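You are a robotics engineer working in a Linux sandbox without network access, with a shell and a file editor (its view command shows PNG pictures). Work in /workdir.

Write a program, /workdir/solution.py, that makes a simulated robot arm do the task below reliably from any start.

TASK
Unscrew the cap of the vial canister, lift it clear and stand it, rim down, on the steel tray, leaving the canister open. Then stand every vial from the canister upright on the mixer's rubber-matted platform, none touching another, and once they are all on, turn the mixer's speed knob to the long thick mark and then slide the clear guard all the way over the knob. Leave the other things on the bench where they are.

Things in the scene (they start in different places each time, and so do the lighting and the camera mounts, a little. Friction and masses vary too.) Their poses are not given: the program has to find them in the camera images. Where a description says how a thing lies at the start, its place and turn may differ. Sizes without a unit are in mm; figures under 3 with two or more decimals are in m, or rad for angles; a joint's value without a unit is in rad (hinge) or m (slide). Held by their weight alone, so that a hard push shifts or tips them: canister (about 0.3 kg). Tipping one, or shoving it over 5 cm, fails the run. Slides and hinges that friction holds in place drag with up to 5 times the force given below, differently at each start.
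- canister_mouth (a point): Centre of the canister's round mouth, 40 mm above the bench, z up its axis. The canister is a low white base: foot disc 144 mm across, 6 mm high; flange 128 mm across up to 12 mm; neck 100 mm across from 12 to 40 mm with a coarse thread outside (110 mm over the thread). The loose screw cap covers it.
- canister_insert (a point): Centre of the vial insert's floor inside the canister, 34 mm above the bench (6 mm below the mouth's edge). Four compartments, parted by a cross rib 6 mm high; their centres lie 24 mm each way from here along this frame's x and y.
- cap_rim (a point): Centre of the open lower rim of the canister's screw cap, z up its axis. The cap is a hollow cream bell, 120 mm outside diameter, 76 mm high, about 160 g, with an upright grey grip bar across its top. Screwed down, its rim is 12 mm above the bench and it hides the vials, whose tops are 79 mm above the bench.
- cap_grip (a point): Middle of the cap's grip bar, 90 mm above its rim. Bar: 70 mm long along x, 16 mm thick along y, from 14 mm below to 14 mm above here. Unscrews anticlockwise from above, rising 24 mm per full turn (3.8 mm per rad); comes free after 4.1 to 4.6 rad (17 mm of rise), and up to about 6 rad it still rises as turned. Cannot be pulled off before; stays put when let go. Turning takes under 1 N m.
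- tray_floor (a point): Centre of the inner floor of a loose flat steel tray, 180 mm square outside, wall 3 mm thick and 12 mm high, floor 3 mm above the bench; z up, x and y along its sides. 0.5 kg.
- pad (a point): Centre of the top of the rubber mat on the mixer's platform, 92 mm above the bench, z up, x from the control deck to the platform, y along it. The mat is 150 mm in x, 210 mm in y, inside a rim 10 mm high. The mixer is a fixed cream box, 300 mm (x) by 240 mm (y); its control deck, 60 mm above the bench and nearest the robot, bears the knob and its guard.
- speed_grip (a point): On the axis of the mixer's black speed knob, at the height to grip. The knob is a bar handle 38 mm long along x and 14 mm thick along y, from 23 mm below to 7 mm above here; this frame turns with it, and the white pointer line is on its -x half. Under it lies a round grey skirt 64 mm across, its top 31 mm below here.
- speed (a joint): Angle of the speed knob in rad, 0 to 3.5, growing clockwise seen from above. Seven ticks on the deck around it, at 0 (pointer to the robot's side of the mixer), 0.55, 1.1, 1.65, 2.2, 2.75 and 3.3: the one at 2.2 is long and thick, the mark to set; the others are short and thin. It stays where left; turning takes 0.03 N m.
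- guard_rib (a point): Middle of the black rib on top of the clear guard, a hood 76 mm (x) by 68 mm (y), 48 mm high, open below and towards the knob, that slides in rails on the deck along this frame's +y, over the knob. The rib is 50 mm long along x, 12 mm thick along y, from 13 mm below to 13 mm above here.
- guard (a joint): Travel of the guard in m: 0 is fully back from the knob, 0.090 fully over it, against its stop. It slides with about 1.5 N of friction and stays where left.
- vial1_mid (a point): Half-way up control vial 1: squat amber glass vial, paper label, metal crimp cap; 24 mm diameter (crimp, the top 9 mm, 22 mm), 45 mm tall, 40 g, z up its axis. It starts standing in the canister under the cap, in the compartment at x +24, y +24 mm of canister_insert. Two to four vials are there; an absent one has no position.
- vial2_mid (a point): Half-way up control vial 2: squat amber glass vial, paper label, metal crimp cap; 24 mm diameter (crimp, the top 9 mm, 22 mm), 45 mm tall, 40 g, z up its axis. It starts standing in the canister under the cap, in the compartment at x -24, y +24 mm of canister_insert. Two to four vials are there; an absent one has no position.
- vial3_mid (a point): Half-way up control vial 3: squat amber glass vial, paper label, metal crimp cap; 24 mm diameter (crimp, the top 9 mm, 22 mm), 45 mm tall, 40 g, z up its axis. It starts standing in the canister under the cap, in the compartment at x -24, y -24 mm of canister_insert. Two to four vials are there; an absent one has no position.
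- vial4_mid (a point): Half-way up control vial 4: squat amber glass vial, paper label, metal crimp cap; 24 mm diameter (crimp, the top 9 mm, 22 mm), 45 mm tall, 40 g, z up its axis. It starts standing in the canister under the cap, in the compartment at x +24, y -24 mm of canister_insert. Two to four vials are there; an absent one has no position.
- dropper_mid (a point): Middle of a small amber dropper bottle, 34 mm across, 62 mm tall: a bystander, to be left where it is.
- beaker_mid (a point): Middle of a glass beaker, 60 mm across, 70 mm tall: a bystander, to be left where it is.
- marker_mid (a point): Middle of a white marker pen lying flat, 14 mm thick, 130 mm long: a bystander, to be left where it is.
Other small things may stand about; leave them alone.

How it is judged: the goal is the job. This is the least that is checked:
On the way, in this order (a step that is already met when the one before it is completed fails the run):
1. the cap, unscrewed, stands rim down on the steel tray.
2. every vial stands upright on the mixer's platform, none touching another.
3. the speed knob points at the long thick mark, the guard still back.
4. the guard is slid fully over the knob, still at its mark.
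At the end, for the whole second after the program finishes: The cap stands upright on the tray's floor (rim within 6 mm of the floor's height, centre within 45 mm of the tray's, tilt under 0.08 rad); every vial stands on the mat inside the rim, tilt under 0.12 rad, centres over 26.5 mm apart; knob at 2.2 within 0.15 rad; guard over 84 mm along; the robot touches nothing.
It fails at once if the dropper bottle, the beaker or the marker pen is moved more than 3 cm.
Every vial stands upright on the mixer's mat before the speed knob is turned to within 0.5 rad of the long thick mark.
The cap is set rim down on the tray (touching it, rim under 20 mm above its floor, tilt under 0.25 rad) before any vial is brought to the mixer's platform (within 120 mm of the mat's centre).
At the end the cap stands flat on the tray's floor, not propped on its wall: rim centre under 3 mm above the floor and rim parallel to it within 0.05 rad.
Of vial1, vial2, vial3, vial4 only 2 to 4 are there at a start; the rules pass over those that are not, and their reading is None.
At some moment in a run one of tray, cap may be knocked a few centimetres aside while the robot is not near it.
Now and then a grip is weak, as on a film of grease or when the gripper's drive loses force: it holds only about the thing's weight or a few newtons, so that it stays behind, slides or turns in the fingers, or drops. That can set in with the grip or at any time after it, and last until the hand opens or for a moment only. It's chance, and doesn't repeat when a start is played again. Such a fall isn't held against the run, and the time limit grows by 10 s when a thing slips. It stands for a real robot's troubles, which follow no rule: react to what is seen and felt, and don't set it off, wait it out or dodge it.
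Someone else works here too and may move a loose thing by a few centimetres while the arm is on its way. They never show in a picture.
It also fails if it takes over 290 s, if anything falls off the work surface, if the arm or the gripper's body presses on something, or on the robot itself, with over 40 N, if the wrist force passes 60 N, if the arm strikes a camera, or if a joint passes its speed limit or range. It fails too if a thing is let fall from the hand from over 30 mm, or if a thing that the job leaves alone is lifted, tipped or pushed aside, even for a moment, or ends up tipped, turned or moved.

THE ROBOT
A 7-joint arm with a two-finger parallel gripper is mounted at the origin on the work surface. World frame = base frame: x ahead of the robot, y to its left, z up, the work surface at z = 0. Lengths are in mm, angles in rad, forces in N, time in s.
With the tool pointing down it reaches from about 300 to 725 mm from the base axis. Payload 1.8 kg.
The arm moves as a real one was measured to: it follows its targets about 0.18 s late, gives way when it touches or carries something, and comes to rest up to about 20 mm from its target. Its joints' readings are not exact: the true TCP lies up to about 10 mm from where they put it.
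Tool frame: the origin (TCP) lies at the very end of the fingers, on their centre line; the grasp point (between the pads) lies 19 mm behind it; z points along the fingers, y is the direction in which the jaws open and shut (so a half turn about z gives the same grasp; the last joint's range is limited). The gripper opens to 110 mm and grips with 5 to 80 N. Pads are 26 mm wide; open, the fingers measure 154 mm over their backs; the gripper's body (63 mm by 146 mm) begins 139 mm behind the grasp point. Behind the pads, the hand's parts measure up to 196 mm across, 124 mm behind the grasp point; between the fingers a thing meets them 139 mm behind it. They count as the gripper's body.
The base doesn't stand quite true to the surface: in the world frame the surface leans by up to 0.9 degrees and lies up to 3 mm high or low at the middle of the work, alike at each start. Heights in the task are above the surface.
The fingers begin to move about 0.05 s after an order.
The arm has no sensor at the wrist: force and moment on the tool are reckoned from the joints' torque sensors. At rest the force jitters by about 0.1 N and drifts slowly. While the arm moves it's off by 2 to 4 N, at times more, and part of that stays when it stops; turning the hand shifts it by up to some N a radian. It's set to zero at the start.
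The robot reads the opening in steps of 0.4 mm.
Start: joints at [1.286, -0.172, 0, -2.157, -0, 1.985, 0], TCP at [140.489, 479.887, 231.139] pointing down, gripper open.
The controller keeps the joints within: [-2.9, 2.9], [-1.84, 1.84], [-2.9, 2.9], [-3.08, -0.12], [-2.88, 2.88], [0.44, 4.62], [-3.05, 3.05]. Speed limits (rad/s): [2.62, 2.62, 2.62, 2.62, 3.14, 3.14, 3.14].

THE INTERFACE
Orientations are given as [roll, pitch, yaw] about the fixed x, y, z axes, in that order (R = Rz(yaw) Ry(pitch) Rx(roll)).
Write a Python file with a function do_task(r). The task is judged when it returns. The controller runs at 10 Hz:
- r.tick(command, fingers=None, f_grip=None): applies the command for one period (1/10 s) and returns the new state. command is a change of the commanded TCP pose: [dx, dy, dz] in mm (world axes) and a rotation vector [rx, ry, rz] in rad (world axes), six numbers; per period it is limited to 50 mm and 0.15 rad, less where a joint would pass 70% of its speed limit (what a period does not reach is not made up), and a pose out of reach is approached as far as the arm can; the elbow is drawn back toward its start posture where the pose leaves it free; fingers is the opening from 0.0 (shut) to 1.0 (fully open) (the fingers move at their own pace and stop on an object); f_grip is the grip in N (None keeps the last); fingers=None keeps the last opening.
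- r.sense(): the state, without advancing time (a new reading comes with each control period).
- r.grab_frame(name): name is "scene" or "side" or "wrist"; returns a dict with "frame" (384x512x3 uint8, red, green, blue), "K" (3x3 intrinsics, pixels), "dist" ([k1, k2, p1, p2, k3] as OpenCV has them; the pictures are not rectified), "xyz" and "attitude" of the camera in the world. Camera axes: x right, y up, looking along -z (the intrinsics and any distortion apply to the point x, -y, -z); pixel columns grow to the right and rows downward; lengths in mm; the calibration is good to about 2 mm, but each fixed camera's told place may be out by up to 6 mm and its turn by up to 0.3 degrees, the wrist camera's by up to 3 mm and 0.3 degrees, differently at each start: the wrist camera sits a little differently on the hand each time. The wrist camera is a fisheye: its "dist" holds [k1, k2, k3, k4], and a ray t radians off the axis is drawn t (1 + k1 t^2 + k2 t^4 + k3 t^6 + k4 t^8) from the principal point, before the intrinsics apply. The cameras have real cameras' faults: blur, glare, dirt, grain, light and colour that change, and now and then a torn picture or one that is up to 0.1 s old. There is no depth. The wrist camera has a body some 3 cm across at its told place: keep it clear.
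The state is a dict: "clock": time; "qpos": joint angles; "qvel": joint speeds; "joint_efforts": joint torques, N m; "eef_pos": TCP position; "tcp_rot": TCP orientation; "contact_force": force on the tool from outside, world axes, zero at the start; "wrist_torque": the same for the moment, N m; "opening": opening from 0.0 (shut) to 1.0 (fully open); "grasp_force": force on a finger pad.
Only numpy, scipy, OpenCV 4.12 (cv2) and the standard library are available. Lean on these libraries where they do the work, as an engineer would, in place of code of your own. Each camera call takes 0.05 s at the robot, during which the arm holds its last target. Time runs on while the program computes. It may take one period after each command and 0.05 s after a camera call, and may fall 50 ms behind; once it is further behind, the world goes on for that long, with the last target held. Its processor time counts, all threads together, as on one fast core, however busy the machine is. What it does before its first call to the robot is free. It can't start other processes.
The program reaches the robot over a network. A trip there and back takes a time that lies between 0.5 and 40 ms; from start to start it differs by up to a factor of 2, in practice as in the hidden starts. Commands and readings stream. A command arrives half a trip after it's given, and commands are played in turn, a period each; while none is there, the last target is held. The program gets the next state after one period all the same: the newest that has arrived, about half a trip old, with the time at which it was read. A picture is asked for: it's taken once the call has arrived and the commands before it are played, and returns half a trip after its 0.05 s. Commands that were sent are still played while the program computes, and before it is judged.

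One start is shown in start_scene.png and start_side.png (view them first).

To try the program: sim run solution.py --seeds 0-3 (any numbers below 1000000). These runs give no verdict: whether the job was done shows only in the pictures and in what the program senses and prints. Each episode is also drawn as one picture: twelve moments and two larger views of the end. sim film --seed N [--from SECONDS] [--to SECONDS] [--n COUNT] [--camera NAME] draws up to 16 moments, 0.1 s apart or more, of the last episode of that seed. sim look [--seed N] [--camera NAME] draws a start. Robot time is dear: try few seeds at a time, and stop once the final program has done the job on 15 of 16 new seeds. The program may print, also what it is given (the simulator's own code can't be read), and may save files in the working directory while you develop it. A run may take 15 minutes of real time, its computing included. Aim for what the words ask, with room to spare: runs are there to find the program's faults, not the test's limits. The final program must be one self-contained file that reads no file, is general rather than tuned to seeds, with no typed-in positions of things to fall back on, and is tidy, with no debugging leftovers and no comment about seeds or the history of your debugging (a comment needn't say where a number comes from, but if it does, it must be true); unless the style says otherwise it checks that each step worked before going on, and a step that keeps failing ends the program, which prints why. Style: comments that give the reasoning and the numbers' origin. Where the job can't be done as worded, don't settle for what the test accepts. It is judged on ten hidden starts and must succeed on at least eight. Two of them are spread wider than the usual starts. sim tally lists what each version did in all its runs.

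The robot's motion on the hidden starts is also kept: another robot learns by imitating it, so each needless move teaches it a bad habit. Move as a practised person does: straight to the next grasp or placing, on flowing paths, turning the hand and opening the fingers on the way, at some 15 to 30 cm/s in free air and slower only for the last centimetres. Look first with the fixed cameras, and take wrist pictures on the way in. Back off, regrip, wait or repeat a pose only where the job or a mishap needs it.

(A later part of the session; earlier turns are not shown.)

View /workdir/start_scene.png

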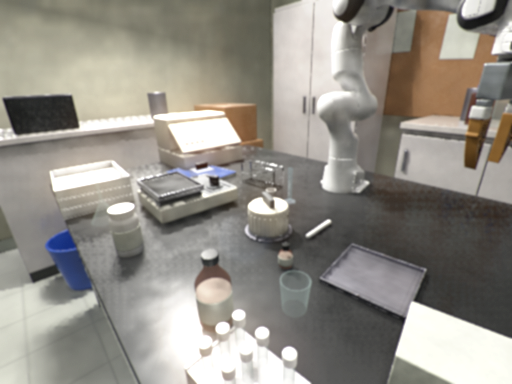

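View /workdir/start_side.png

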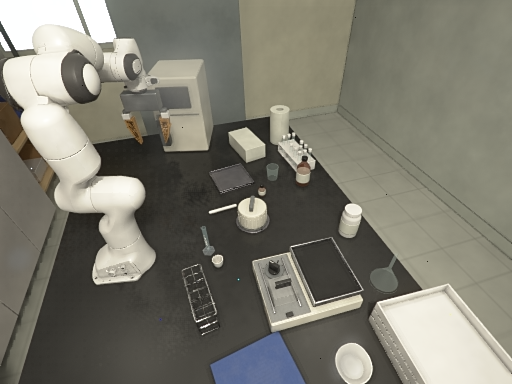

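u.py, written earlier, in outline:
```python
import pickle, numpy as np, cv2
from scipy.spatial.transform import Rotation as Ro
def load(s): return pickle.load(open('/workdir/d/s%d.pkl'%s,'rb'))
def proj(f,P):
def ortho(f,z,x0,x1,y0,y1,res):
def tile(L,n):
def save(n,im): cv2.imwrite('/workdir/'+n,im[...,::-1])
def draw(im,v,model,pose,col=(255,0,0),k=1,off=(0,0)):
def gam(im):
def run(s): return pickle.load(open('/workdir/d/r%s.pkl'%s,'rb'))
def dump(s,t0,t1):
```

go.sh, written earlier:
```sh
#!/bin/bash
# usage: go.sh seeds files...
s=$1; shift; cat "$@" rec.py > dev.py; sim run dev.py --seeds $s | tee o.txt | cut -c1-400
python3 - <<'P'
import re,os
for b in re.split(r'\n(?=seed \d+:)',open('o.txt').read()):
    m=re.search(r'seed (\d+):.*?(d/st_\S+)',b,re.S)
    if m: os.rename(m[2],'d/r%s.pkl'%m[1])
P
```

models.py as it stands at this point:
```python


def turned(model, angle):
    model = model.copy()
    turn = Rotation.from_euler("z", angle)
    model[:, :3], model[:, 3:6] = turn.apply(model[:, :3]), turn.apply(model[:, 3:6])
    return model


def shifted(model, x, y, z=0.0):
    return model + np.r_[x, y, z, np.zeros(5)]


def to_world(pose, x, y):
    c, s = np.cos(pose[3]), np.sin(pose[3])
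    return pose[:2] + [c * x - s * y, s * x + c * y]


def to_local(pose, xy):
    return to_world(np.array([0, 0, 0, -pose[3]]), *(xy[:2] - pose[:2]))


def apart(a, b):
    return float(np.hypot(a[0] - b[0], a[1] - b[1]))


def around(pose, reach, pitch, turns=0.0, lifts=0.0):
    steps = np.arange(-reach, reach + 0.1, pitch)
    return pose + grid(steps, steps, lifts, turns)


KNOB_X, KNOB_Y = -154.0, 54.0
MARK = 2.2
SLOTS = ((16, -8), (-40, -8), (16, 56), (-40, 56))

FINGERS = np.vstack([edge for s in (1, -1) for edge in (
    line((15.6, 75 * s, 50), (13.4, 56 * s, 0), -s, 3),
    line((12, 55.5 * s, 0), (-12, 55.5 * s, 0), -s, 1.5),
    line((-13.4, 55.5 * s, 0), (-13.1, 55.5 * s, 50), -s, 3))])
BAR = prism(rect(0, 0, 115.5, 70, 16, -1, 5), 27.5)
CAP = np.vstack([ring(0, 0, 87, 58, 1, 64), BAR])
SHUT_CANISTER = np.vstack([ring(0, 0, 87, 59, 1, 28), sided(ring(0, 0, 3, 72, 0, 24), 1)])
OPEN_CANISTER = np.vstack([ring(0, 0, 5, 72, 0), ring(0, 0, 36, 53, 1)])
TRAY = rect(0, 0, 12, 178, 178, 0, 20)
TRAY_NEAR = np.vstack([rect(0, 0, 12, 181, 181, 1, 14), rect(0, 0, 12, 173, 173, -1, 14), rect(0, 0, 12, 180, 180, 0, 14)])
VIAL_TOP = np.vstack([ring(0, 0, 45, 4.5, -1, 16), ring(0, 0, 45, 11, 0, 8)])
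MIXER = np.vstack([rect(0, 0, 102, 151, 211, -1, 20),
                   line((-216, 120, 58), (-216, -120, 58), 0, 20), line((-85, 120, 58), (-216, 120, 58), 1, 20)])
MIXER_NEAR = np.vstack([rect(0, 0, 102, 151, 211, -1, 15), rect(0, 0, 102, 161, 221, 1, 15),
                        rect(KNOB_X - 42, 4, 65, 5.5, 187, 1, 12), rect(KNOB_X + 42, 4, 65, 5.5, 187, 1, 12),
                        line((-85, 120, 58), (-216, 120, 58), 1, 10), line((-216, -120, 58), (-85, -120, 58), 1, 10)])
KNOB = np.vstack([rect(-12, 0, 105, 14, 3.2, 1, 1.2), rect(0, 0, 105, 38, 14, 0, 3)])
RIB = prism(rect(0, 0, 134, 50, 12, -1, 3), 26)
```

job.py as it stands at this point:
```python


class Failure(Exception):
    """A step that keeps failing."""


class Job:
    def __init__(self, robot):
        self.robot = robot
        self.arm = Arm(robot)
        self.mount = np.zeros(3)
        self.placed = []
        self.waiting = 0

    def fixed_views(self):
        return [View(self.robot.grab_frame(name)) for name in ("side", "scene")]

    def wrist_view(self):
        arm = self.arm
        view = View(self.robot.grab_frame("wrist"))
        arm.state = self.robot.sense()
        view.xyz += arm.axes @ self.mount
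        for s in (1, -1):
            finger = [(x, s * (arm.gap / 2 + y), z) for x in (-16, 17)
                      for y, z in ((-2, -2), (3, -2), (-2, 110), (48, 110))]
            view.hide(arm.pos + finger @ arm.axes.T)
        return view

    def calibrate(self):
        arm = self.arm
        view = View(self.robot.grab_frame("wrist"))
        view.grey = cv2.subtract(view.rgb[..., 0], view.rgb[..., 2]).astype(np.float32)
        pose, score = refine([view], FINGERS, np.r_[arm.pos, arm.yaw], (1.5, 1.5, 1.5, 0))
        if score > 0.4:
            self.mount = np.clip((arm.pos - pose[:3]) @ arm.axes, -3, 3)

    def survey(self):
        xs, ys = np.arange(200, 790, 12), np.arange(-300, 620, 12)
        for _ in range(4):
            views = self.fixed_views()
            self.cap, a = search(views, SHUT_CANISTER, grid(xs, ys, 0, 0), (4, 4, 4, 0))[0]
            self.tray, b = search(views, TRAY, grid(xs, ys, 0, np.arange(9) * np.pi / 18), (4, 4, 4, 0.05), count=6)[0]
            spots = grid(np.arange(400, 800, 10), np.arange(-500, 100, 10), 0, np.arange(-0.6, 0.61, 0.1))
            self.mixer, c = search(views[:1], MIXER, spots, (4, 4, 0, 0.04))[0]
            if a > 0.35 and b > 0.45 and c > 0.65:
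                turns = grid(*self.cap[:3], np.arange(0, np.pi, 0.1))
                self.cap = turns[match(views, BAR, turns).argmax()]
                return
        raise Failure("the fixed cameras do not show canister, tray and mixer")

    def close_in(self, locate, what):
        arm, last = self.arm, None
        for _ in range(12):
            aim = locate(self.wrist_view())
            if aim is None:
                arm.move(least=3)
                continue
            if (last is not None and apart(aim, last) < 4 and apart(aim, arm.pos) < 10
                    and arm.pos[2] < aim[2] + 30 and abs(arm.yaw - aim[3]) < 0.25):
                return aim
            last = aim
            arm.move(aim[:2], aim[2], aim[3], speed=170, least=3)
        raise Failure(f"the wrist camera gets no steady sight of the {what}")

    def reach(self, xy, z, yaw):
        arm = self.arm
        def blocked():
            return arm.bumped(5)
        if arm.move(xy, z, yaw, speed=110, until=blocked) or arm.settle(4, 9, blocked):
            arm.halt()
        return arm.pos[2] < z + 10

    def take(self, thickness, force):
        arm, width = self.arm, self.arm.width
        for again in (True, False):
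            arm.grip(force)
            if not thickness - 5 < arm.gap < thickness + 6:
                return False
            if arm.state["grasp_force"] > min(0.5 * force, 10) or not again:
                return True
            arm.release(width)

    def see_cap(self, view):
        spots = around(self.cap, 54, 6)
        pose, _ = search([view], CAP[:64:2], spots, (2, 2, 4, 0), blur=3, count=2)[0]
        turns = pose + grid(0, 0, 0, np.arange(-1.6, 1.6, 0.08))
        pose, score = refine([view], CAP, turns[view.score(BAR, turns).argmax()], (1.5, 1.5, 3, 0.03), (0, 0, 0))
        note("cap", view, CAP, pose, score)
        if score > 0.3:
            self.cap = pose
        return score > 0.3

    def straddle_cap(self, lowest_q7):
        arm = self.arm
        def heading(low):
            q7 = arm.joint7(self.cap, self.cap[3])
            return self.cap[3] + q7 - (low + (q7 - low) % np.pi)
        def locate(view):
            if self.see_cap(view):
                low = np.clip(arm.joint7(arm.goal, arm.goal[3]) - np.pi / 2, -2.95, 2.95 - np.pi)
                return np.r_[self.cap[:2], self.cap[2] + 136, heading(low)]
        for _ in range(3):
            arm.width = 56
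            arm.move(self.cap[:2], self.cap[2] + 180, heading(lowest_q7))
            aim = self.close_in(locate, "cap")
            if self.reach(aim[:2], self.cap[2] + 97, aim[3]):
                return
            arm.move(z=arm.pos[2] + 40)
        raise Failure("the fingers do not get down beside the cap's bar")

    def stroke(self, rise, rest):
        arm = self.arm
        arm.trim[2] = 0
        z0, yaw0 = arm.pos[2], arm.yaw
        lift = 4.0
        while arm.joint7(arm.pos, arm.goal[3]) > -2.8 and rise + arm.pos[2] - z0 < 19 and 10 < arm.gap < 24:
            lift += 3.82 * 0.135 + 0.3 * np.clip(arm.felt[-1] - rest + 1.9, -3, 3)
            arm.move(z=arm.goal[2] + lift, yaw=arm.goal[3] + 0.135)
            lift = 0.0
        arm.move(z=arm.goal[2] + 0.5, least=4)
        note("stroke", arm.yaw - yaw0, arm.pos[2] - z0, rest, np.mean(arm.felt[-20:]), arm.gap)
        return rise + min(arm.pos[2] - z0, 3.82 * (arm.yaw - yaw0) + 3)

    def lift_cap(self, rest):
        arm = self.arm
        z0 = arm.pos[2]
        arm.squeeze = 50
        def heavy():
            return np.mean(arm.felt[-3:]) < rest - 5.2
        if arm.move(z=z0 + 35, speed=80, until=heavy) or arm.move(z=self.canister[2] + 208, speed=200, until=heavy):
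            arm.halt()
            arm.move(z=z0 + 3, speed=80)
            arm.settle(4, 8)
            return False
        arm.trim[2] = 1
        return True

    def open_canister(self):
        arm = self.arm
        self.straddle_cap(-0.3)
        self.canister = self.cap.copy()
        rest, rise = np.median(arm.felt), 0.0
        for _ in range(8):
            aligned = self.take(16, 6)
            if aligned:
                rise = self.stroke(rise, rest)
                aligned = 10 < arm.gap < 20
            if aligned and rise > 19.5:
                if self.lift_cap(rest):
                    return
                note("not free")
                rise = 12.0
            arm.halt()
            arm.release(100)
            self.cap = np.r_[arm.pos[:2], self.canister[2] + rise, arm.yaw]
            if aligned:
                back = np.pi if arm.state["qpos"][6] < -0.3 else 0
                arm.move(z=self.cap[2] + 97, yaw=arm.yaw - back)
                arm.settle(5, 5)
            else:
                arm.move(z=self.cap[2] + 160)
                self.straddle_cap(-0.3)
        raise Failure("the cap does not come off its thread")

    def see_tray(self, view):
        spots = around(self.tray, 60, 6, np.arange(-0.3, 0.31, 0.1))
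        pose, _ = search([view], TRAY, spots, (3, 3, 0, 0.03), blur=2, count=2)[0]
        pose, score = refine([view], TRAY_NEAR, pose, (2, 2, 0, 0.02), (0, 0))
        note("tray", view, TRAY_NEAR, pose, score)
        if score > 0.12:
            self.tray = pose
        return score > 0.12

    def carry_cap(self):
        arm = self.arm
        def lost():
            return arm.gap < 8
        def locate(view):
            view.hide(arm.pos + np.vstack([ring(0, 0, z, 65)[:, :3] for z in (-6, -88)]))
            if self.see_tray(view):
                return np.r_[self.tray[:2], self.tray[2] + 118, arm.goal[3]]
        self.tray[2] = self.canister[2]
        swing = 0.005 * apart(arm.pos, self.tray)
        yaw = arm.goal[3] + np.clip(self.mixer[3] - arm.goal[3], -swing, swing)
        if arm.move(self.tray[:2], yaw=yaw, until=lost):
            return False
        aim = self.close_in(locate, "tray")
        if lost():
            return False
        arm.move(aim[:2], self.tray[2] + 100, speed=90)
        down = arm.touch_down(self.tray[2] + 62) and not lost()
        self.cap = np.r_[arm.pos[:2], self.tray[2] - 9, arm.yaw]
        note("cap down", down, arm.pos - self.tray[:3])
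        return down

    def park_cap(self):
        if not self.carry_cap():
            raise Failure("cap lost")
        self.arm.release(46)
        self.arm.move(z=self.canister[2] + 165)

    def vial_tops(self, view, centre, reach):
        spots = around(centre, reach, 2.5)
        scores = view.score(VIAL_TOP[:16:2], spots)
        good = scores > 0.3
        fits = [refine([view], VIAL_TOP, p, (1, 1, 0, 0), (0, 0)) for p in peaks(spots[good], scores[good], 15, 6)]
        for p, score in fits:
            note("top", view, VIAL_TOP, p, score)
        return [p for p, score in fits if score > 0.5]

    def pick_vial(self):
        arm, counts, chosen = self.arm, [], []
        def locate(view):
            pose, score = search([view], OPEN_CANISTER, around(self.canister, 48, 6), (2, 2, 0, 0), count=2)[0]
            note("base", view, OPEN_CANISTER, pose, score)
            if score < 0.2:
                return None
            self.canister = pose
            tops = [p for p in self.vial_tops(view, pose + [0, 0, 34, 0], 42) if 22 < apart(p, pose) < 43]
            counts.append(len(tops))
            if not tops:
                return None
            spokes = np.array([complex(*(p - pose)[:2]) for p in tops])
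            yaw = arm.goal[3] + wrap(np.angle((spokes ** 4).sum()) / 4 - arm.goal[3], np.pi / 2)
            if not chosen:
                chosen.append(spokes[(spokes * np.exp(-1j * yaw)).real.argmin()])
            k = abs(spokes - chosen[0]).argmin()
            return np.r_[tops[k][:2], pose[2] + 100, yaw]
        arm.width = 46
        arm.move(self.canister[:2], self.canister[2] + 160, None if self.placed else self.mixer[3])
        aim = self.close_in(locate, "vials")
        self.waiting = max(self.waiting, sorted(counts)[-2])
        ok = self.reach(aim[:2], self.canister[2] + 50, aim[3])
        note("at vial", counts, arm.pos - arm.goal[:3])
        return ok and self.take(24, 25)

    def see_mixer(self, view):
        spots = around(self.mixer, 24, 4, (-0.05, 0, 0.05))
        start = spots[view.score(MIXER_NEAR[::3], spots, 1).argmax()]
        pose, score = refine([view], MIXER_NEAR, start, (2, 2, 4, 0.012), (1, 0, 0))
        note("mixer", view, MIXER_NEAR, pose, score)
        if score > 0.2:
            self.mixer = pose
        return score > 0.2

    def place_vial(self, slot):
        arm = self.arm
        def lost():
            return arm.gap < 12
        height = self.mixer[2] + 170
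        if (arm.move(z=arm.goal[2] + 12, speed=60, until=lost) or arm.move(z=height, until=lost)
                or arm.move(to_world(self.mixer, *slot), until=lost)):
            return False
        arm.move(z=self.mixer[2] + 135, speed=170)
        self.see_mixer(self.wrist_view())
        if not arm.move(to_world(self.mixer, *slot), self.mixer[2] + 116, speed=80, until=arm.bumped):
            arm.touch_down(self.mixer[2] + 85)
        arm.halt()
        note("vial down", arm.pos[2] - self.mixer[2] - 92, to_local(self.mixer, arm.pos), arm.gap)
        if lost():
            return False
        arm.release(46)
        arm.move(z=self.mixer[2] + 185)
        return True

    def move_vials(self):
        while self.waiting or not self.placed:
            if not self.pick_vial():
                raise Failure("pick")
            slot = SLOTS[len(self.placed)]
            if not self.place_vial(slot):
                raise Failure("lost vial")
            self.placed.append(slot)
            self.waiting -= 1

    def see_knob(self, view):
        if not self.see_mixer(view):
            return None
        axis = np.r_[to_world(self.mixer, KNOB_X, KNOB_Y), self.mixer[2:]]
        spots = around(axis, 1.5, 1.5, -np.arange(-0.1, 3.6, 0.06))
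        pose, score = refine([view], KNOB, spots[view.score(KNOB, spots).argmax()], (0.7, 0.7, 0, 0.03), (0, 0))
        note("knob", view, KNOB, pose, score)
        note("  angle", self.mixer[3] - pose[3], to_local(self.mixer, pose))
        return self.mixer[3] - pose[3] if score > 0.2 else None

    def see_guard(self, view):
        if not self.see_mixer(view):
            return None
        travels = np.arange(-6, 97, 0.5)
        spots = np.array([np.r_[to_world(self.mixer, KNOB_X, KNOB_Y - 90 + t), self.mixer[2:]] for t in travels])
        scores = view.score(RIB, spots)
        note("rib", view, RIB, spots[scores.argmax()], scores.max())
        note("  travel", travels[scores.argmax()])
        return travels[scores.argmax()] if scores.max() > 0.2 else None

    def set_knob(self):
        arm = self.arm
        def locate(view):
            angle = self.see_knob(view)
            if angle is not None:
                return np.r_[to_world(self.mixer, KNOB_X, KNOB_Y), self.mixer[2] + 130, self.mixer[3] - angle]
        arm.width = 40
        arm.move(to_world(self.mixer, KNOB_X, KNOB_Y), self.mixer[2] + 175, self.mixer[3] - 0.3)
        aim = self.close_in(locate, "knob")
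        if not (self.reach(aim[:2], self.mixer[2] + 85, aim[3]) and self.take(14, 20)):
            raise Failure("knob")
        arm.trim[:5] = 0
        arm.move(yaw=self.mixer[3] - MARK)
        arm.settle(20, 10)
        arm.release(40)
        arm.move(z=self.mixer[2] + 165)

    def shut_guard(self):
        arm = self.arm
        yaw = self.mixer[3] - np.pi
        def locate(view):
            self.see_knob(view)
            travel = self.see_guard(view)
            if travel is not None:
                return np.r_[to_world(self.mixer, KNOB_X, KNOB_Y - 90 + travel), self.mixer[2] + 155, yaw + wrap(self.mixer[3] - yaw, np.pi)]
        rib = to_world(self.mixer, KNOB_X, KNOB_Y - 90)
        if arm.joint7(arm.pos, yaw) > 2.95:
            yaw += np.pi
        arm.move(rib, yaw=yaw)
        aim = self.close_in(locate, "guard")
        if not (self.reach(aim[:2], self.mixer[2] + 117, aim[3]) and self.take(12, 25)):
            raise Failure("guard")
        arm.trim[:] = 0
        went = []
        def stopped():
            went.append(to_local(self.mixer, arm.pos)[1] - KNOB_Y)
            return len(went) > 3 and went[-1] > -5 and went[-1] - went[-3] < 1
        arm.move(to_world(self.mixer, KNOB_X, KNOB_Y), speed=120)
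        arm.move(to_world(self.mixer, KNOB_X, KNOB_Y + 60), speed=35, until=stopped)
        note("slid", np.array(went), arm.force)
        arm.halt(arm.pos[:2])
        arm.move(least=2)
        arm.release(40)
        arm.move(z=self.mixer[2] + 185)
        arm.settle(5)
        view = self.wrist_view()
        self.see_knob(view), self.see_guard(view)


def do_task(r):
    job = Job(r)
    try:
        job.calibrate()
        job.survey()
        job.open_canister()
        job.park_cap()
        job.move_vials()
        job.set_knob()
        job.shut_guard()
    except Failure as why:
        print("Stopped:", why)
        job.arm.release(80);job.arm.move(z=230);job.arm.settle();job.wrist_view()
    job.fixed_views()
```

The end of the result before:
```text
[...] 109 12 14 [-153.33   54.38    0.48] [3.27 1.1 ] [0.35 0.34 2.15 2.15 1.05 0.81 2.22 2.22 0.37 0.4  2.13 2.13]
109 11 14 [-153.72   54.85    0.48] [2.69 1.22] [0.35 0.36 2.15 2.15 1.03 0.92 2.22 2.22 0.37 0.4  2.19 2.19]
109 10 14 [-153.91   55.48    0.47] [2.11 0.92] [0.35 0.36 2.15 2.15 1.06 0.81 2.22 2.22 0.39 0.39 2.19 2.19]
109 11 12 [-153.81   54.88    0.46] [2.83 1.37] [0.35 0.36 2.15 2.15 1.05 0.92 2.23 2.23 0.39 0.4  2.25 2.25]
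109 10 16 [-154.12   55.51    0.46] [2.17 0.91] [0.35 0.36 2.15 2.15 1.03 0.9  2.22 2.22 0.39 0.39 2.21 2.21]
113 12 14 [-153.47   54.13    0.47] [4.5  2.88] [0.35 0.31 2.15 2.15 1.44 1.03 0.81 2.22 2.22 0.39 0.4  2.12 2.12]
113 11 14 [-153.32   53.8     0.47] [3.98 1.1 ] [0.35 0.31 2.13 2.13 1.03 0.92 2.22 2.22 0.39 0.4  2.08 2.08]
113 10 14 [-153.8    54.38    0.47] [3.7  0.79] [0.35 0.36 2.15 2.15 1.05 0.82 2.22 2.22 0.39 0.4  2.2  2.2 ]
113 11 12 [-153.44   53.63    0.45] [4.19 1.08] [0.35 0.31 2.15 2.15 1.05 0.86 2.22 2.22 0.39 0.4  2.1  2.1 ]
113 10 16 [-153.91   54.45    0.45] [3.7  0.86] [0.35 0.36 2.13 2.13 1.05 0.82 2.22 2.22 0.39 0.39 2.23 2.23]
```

```bash
cd /workdir; cat > ed.py <<'E'
import re
def rep(fn,a,b):
    s=open(fn).read(); assert s.count(a)==1,(a,s.count(a)); open(fn,'w').write(s.replace(a,b))
def meth(fn,name,text):
    s=open(fn).read(); m=re.search(r'    def %s\(.*?(?=\n    def |\n\n\ndef |\n\n\nclass |\Z)'%name,s,re.S); open(fn,'w').write(s[:m.start()]+text.strip('\n')+'\n'+s[m.end():])
E
python3 - <<'E'
from ed import *
rep('models.py','-154.0, 54.0','-154.0, 56.0')
rep('models.py','rect(-12, 0, 105, 14, 3.2, 1, 1.2), rect(0, 0, 105,','rect(-10, 0, 104, 16, 3.2, 1, 1.2), rect(0, 0, 104,')
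rep('models.py','MIXER = ','SEPTUM = np.clip(np.hypot(*np.mgrid[-8:9, -8:9]) - 4.5, -1, 1).astype(np.float32)\nMIXER = ')
J='job.py'
rep(J,'self.waiting = 0','self.waiting = []')
meth(J,'stroke','''
    def stroke(self, rise, rest):
        arm = self.arm
        arm.trim[2] = 0
        z0, yaw0 = arm.pos[2], arm.yaw
        while arm.joint7(arm.pos, arm.goal[3]) > -2.8 and rise + arm.pos[2] - z0 < 18.5 and 10 < arm.gap < 24:
            load = np.clip(arm.felt[-1] - rest + 1.4, -2, 2)
            arm.move(z=arm.goal[2] + 3.82 * 0.135 + (0.4 if load > 0 else 0.8) * load, yaw=arm.goal[3] + 0.135)
        arm.move(least=4)
        note("stroke", arm.yaw - yaw0, arm.pos[2] - z0, rest, np.mean(arm.felt[-20:]), arm.gap)
        return rise + min(arm.pos[2] - z0, 3.82 * (arm.yaw - yaw0) + 3)
''')
meth(J,'vial_tops','''
    def vial_tops(self, view, centre, reach):
        n = 2 * reach + 17
        spots = around(centre, reach + 8, 1).reshape(n, n, 4)
        u, v = view.project(spots[..., :3] + [0, 0, 45])
        plan = cv2.remap(view.rgb, u, v, cv2.INTER_LINEAR).max(2).astype(np.float32)
        likeness = cv2.matchTemplate(plan, SEPTUM, cv2.TM_CCOEFF_NORMED)
        good = likeness > 0.6
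        if not good.any():
            return []
        spots = spots[8:-8, 8:-8][good]
        scores = likeness[good] + view.score(VIAL_TOP, spots)
        tops = peaks(np.c_[spots[:, :2], scores], scores, 20, 6)
        for t in tops:
            note("top", view, VIAL_TOP, np.r_[t[:2], centre[2:]], t[2])
        return tops

    def see_canister(self, view):
        pose, score = search([view], OPEN_CANISTER, around(self.canister, 48, 6), (2, 2, 0, 0), count=2)[0]
        note("base", view, OPEN_CANISTER, pose, score)
        if score < 0.2:
            return False
        self.canister = pose
        for top in self.vial_tops(view, pose + [0, 0, 34, 0], 42):
            spoke = top[:2] - pose[:2]
            if top[2] > 1.15 and 26 < np.hypot(*spoke) < 40:
                known = next((vial for vial in self.waiting if apart(vial, spoke) < 30), None)
                if known is None:
                    self.waiting.append([*spoke, top[2] - 1.1])
                elif apart(known, spoke) < 5 or top[2] > min(1.45, known[2] + 1.1):
                    known[:] = [*spoke, known[2] + top[2] - 1.1]
        return True
''')
meth(J,'pick_vial','''
    def pick_vial(self):
        arm = self.arm
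        chosen = None
        def aim():
            nonlocal chosen
            sure = [vial for vial in self.waiting if vial[2] > 0.3]
            if not sure:
                return None
            diagonal = np.angle(sum(complex(x, y) ** 4 for x, y, _ in sure)) / 4
            yaw = arm.goal[3] + wrap(diagonal - arm.goal[3], np.pi / 2)
            chosen = chosen or min(sure, key=lambda vial: vial[0] * np.cos(yaw) + vial[1] * np.sin(yaw))
            return np.r_[self.canister[:2] + chosen[:2], self.canister[2] + 100, yaw]
        first = aim()
        arm.width = 46 if first is not None else 100
        if first is None:
            first = np.r_[self.canister[:3] - [20, 0, 0], self.mixer[3]]
        arm.move(first[:2], self.canister[2] + 160, first[3])
        arm.move(z=self.canister[2] + 140, least=2)
        last = self.close_in(lambda view: aim() if self.see_canister(view) else None, "vials")
        arm.width = 46
        ok = self.reach(last[:2], self.canister[2] + 50, last[3])
        note("at vial", np.array(self.waiting)[:, 2], arm.pos - arm.goal[:3])
        self.waiting = [vial for vial in self.waiting if vial[2] > 0.3 and vial is not chosen]
        return ok and self.take(24, 20)
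''')
meth(J,'see_mixer','''
    def see_mixer(self, view):
        if self.mixer_seen:
            spots = around(self.mixer, 12, 4, lifts=(-6, 0, 6))
        else:
            spots = around(self.mixer, 28, 4, (-0.04, 0, 0.04), np.arange(-14, 22, 7))
        start = search([view], MIXER_NEAR[::3], spots, (2, 2, 4, 0.012), blur=1, count=2)[0][0]
        pose, score = refine([view], MIXER_NEAR, start, (1, 1, 2, 0.006), (0, 0))
        note("mixer", view, MIXER_NEAR, pose, score)
        if score > 0.23:
            self.mixer = pose
            self.mixer_seen |= score > 0.33
        return score > 0.23
''')
rep(J,'        self.placed = []\n','        self.placed = []\n        self.mixer_seen = False\n')
rep(J,'            self.waiting -= 1\n','')
rep(J,"arm.move(z=self.mixer[2] + 135, speed=170)","arm.move(z=self.mixer[2] + 135, least=4)")
rep(J,"        rest, rise = np","        self.mixer[2] = self.canister[2]\n        rest, rise = np")
rep(J,"""        pose, score = refine([view], KNOB, spots[view.score(KNOB, spots).argmax()], (0.7, 0.7, 0, 0.03), (0, 0))
""","""        axis[3] = spots[view.score(KNOB, spots).argmax(), 3]
        spots = around(axis, 2.4, 0.6, np.arange(-0.14, 0.15, 0.02))
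        scores = view.score(KNOB, spots)
        pose, score = spots[scores.argmax()], scores.max()
""")
rep(J,"job.arm.release(80);job.arm.move(z=230);job.arm.settle();job.wrist_view()","""a=job.arm;a.halt(a.pos[:2]);a.release(100);a.move(z=230)
        for d in (0,-150,-150):a.move(a.goal[:2]+[0,d]);a.settle();job.wrist_view();job.fixed_views()""")
E
cat > hook1.py <<'E'
_H={}
def _hook(s,c,f,g):
    st=s.last;p=st['eef_pos']
    if f==0 and 18<st['opening']*110<25 and g>15:
        _H.setdefault('p0',p.copy());_H.setdefault('u',(p[0]*7.3)%1)
        if 'n' not in _H and np.linalg.norm(p-_H['p0'])>20+330*_H['u']**1.5: _H['n']=3;print('DROP',st['clock'],p,_H['p0'])
    if _H.get('n',0)>0: _H['n']-=1;f=25/110
    return c,f,g
E
./go.sh 3-10 v.py models.py arm.py job.py hook1.py | grep -v -e drawn -e d/st -e printed
python3 -c "
from u import *
L=[]
for s in range(3,11):
  F=run(s)[1];L+=[gam(F[i]['frame']) for i in (-11,-8,-10,-9)]
save('a.png',tile(L[:16],4));save('b.png',tile(L[16:],4))"
```

View /workdir/a.png

View /workdir/b.png

```text
seed 3: ran (31.82 s, 0.27 s of it while the program computed)
  peaks (forces smoothed over 0.04 s; joint_speed as a share of its limit): {'wrist_N': 9.87, 'joint_speed': 0.44}; upsets: ['tray was moved 25 mm at 15.3 s']
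    7.2 stroke 2.88 10.18 -1.17 -2.28 15.42
    13.4 stroke 2.86 10.64 -1.17 -2.26 15.42
    18.1 cap down True [ 1.15 -1.59 93.8 ]
    22.4 at vial [1.35 1.63 1.15] [ 3.14  0.45 -0.99]
    DROP 23.55 [451.57 479.88 142.55] [450.86 482.34  51.75]
    Stopped: lost vial
seed 4: ran (34.59 s, 0.28 s of it while the program computed)
  peaks (forces smoothed over 0.04 s; joint_speed as a share of its limit): {'wrist_N': 5.66, 'joint_speed': 0.53}
    10.8 stroke 5.45 14.68 0.22 -0.77 15.07
    16.4 stroke 2.05 5.49 0.22 -0.05 15.07
    21.1 cap down True [ 1.58  0.67 86.47]
    25.3 at vial [1.69 1.61 1.62] [-1.41 -0.24 -0.03]
    DROP 26.3917 [602.17 -14.27 124.68] [592.77 -17.43  63.05]
    Stopped: lost vial
seed 5: ran (32.48 s, 0.33 s of it while the program computed)
  peaks (forces smoothed over 0.04 s; joint_speed as a share of its limit): {'wrist_N': 5.6, 'joint_speed': 0.55}
    9.0 stroke 4.64 13.96 0.3 -0.71 15.42
    14.6 stroke 2.05 5.62 0.3 -0.16 15.42
    18.9 cap down True [-0.8  -0.51 91.04]
    22.5 at vial [1.34 1.61 1.55 1.16] [-1.02 -0.96 -0.42]
    DROP 24.3083 [485.77 176.96 167.37] [436.11 311.54  49.18]
    Stopped: lost vial
seed 6: ran (29.62 s, 0.29 s of it while the program computed)
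  peaks (forces smoothed over 0.04 s; joint_speed as a share of its limit): {'wrist_N': 6.39, 'joint_speed': 0.56}; upsets: ['tray knocked at 21.1 s']
    8.0 stroke 3.83 14.67 0.29 -0.58 15.42
    13.2 stroke 1.51 5.5 0.29 0.24 15.77
    16.8 cap down True [-0.59 -0.73 90.31]
    20.3 at vial [1.62 1.5  1.6 ] [-0.98 -2.03  3.09]
    DROP 21.6 [586.98 192.5  160.66] [579.37 199.58  50.18]
    Stopped: lost vial
seed 7: ran (31.95 s, 0.29 s of it while the program computed)
  peaks (forces smoothed over 0.04 s; joint_speed as a share of its limit): {'wrist_N': 5.73, 'joint_speed': 0.43}
    9.8 stroke 5.18 16.37 0.25 -1.42 15.42
    14.6 stroke 0.96 4.94 0.25 -0.47 15.77
    18.4 cap down True [-0.46  3.24 90.82]
    22.2 at vial [1.61 1.61] [-4.78 -3.95  1.51]
    DROP 23.9333 [547.94 179.45 167.86] [509.53 286.37  52.44]
    Stopped: lost vial
seed 8: ran (32.85 s, 0.28 s of it while the program computed)
  peaks (forces smoothed over 0.04 s; joint_speed as a share of its limit): {'wrist_N': 5.77, 'joint_speed': 0.54}; upsets: ['tray was moved 16 mm at 16.9 s', 'cap knocked at 20.5 s']
    8.9 stroke 4.37 11.52 -0.06 -1.37 15.42
    14.7 stroke 2.31 9.34 -0.06 -0.83 15.42
    19.2 cap down True [ 2.62  2.61 90.66]
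    22.9 at vial [1.68 1.52 1.06] [-1.45 -1.8  -0.5 ]
    DROP 24.65 [543.72  83.75 174.69] [518.84 187.38  51.31]
    Stopped: lost vial
seed 9: ran (30.02 s, 0.24 s of it while the program computed)
  peaks (forces smoothed over 0.04 s; joint_speed as a share of its limit): {'wrist_N': 5.39, 'joint_speed': 0.52}; upsets: ['tray was moved 22 mm at 12.8 s']
    10.1 stroke 5.31 19.66 -0.65 -1.76 15.42
    15.2 cap down True [-5.37 -0.06 89.34]
    19.5 at vial [2.08 2.22 1.94] [-0.6  -0.04  3.04]
    DROP 21.9667 [516.28 -27.93 172.42] [391.36 262.08  49.09]
    Stopped: lost vial
seed 10: ran (36.49 s, 0.25 s of it while the program computed)
  peaks (forces smoothed over 0.04 s; joint_speed as a share of its limit): {'wrist_N': 6.08, 'joint_speed': 0.43}; upsets: ['tray knocked at 17.3 s']
    9.6 stroke 5.32 18.57 0.07 -1.62 15.42
    13.6 stroke -0.01 -0.1 0.07 0.21 15.42
    15.6 stroke 0.44 1.6 0.07 -0.29 15.42
    20.4 cap down True [-1.5   0.21 86.89]
    24.9 at vial [1.81 1.12] [ 4.38  1.11 -2.29]
    DROP 26.6 [637.47 -80.28 181.61] [656.24  35.5   54.87]
    29.0 vial down 1.08 [17.96 -6.75] 0.35
    Stopped: lost vial
8 run
```

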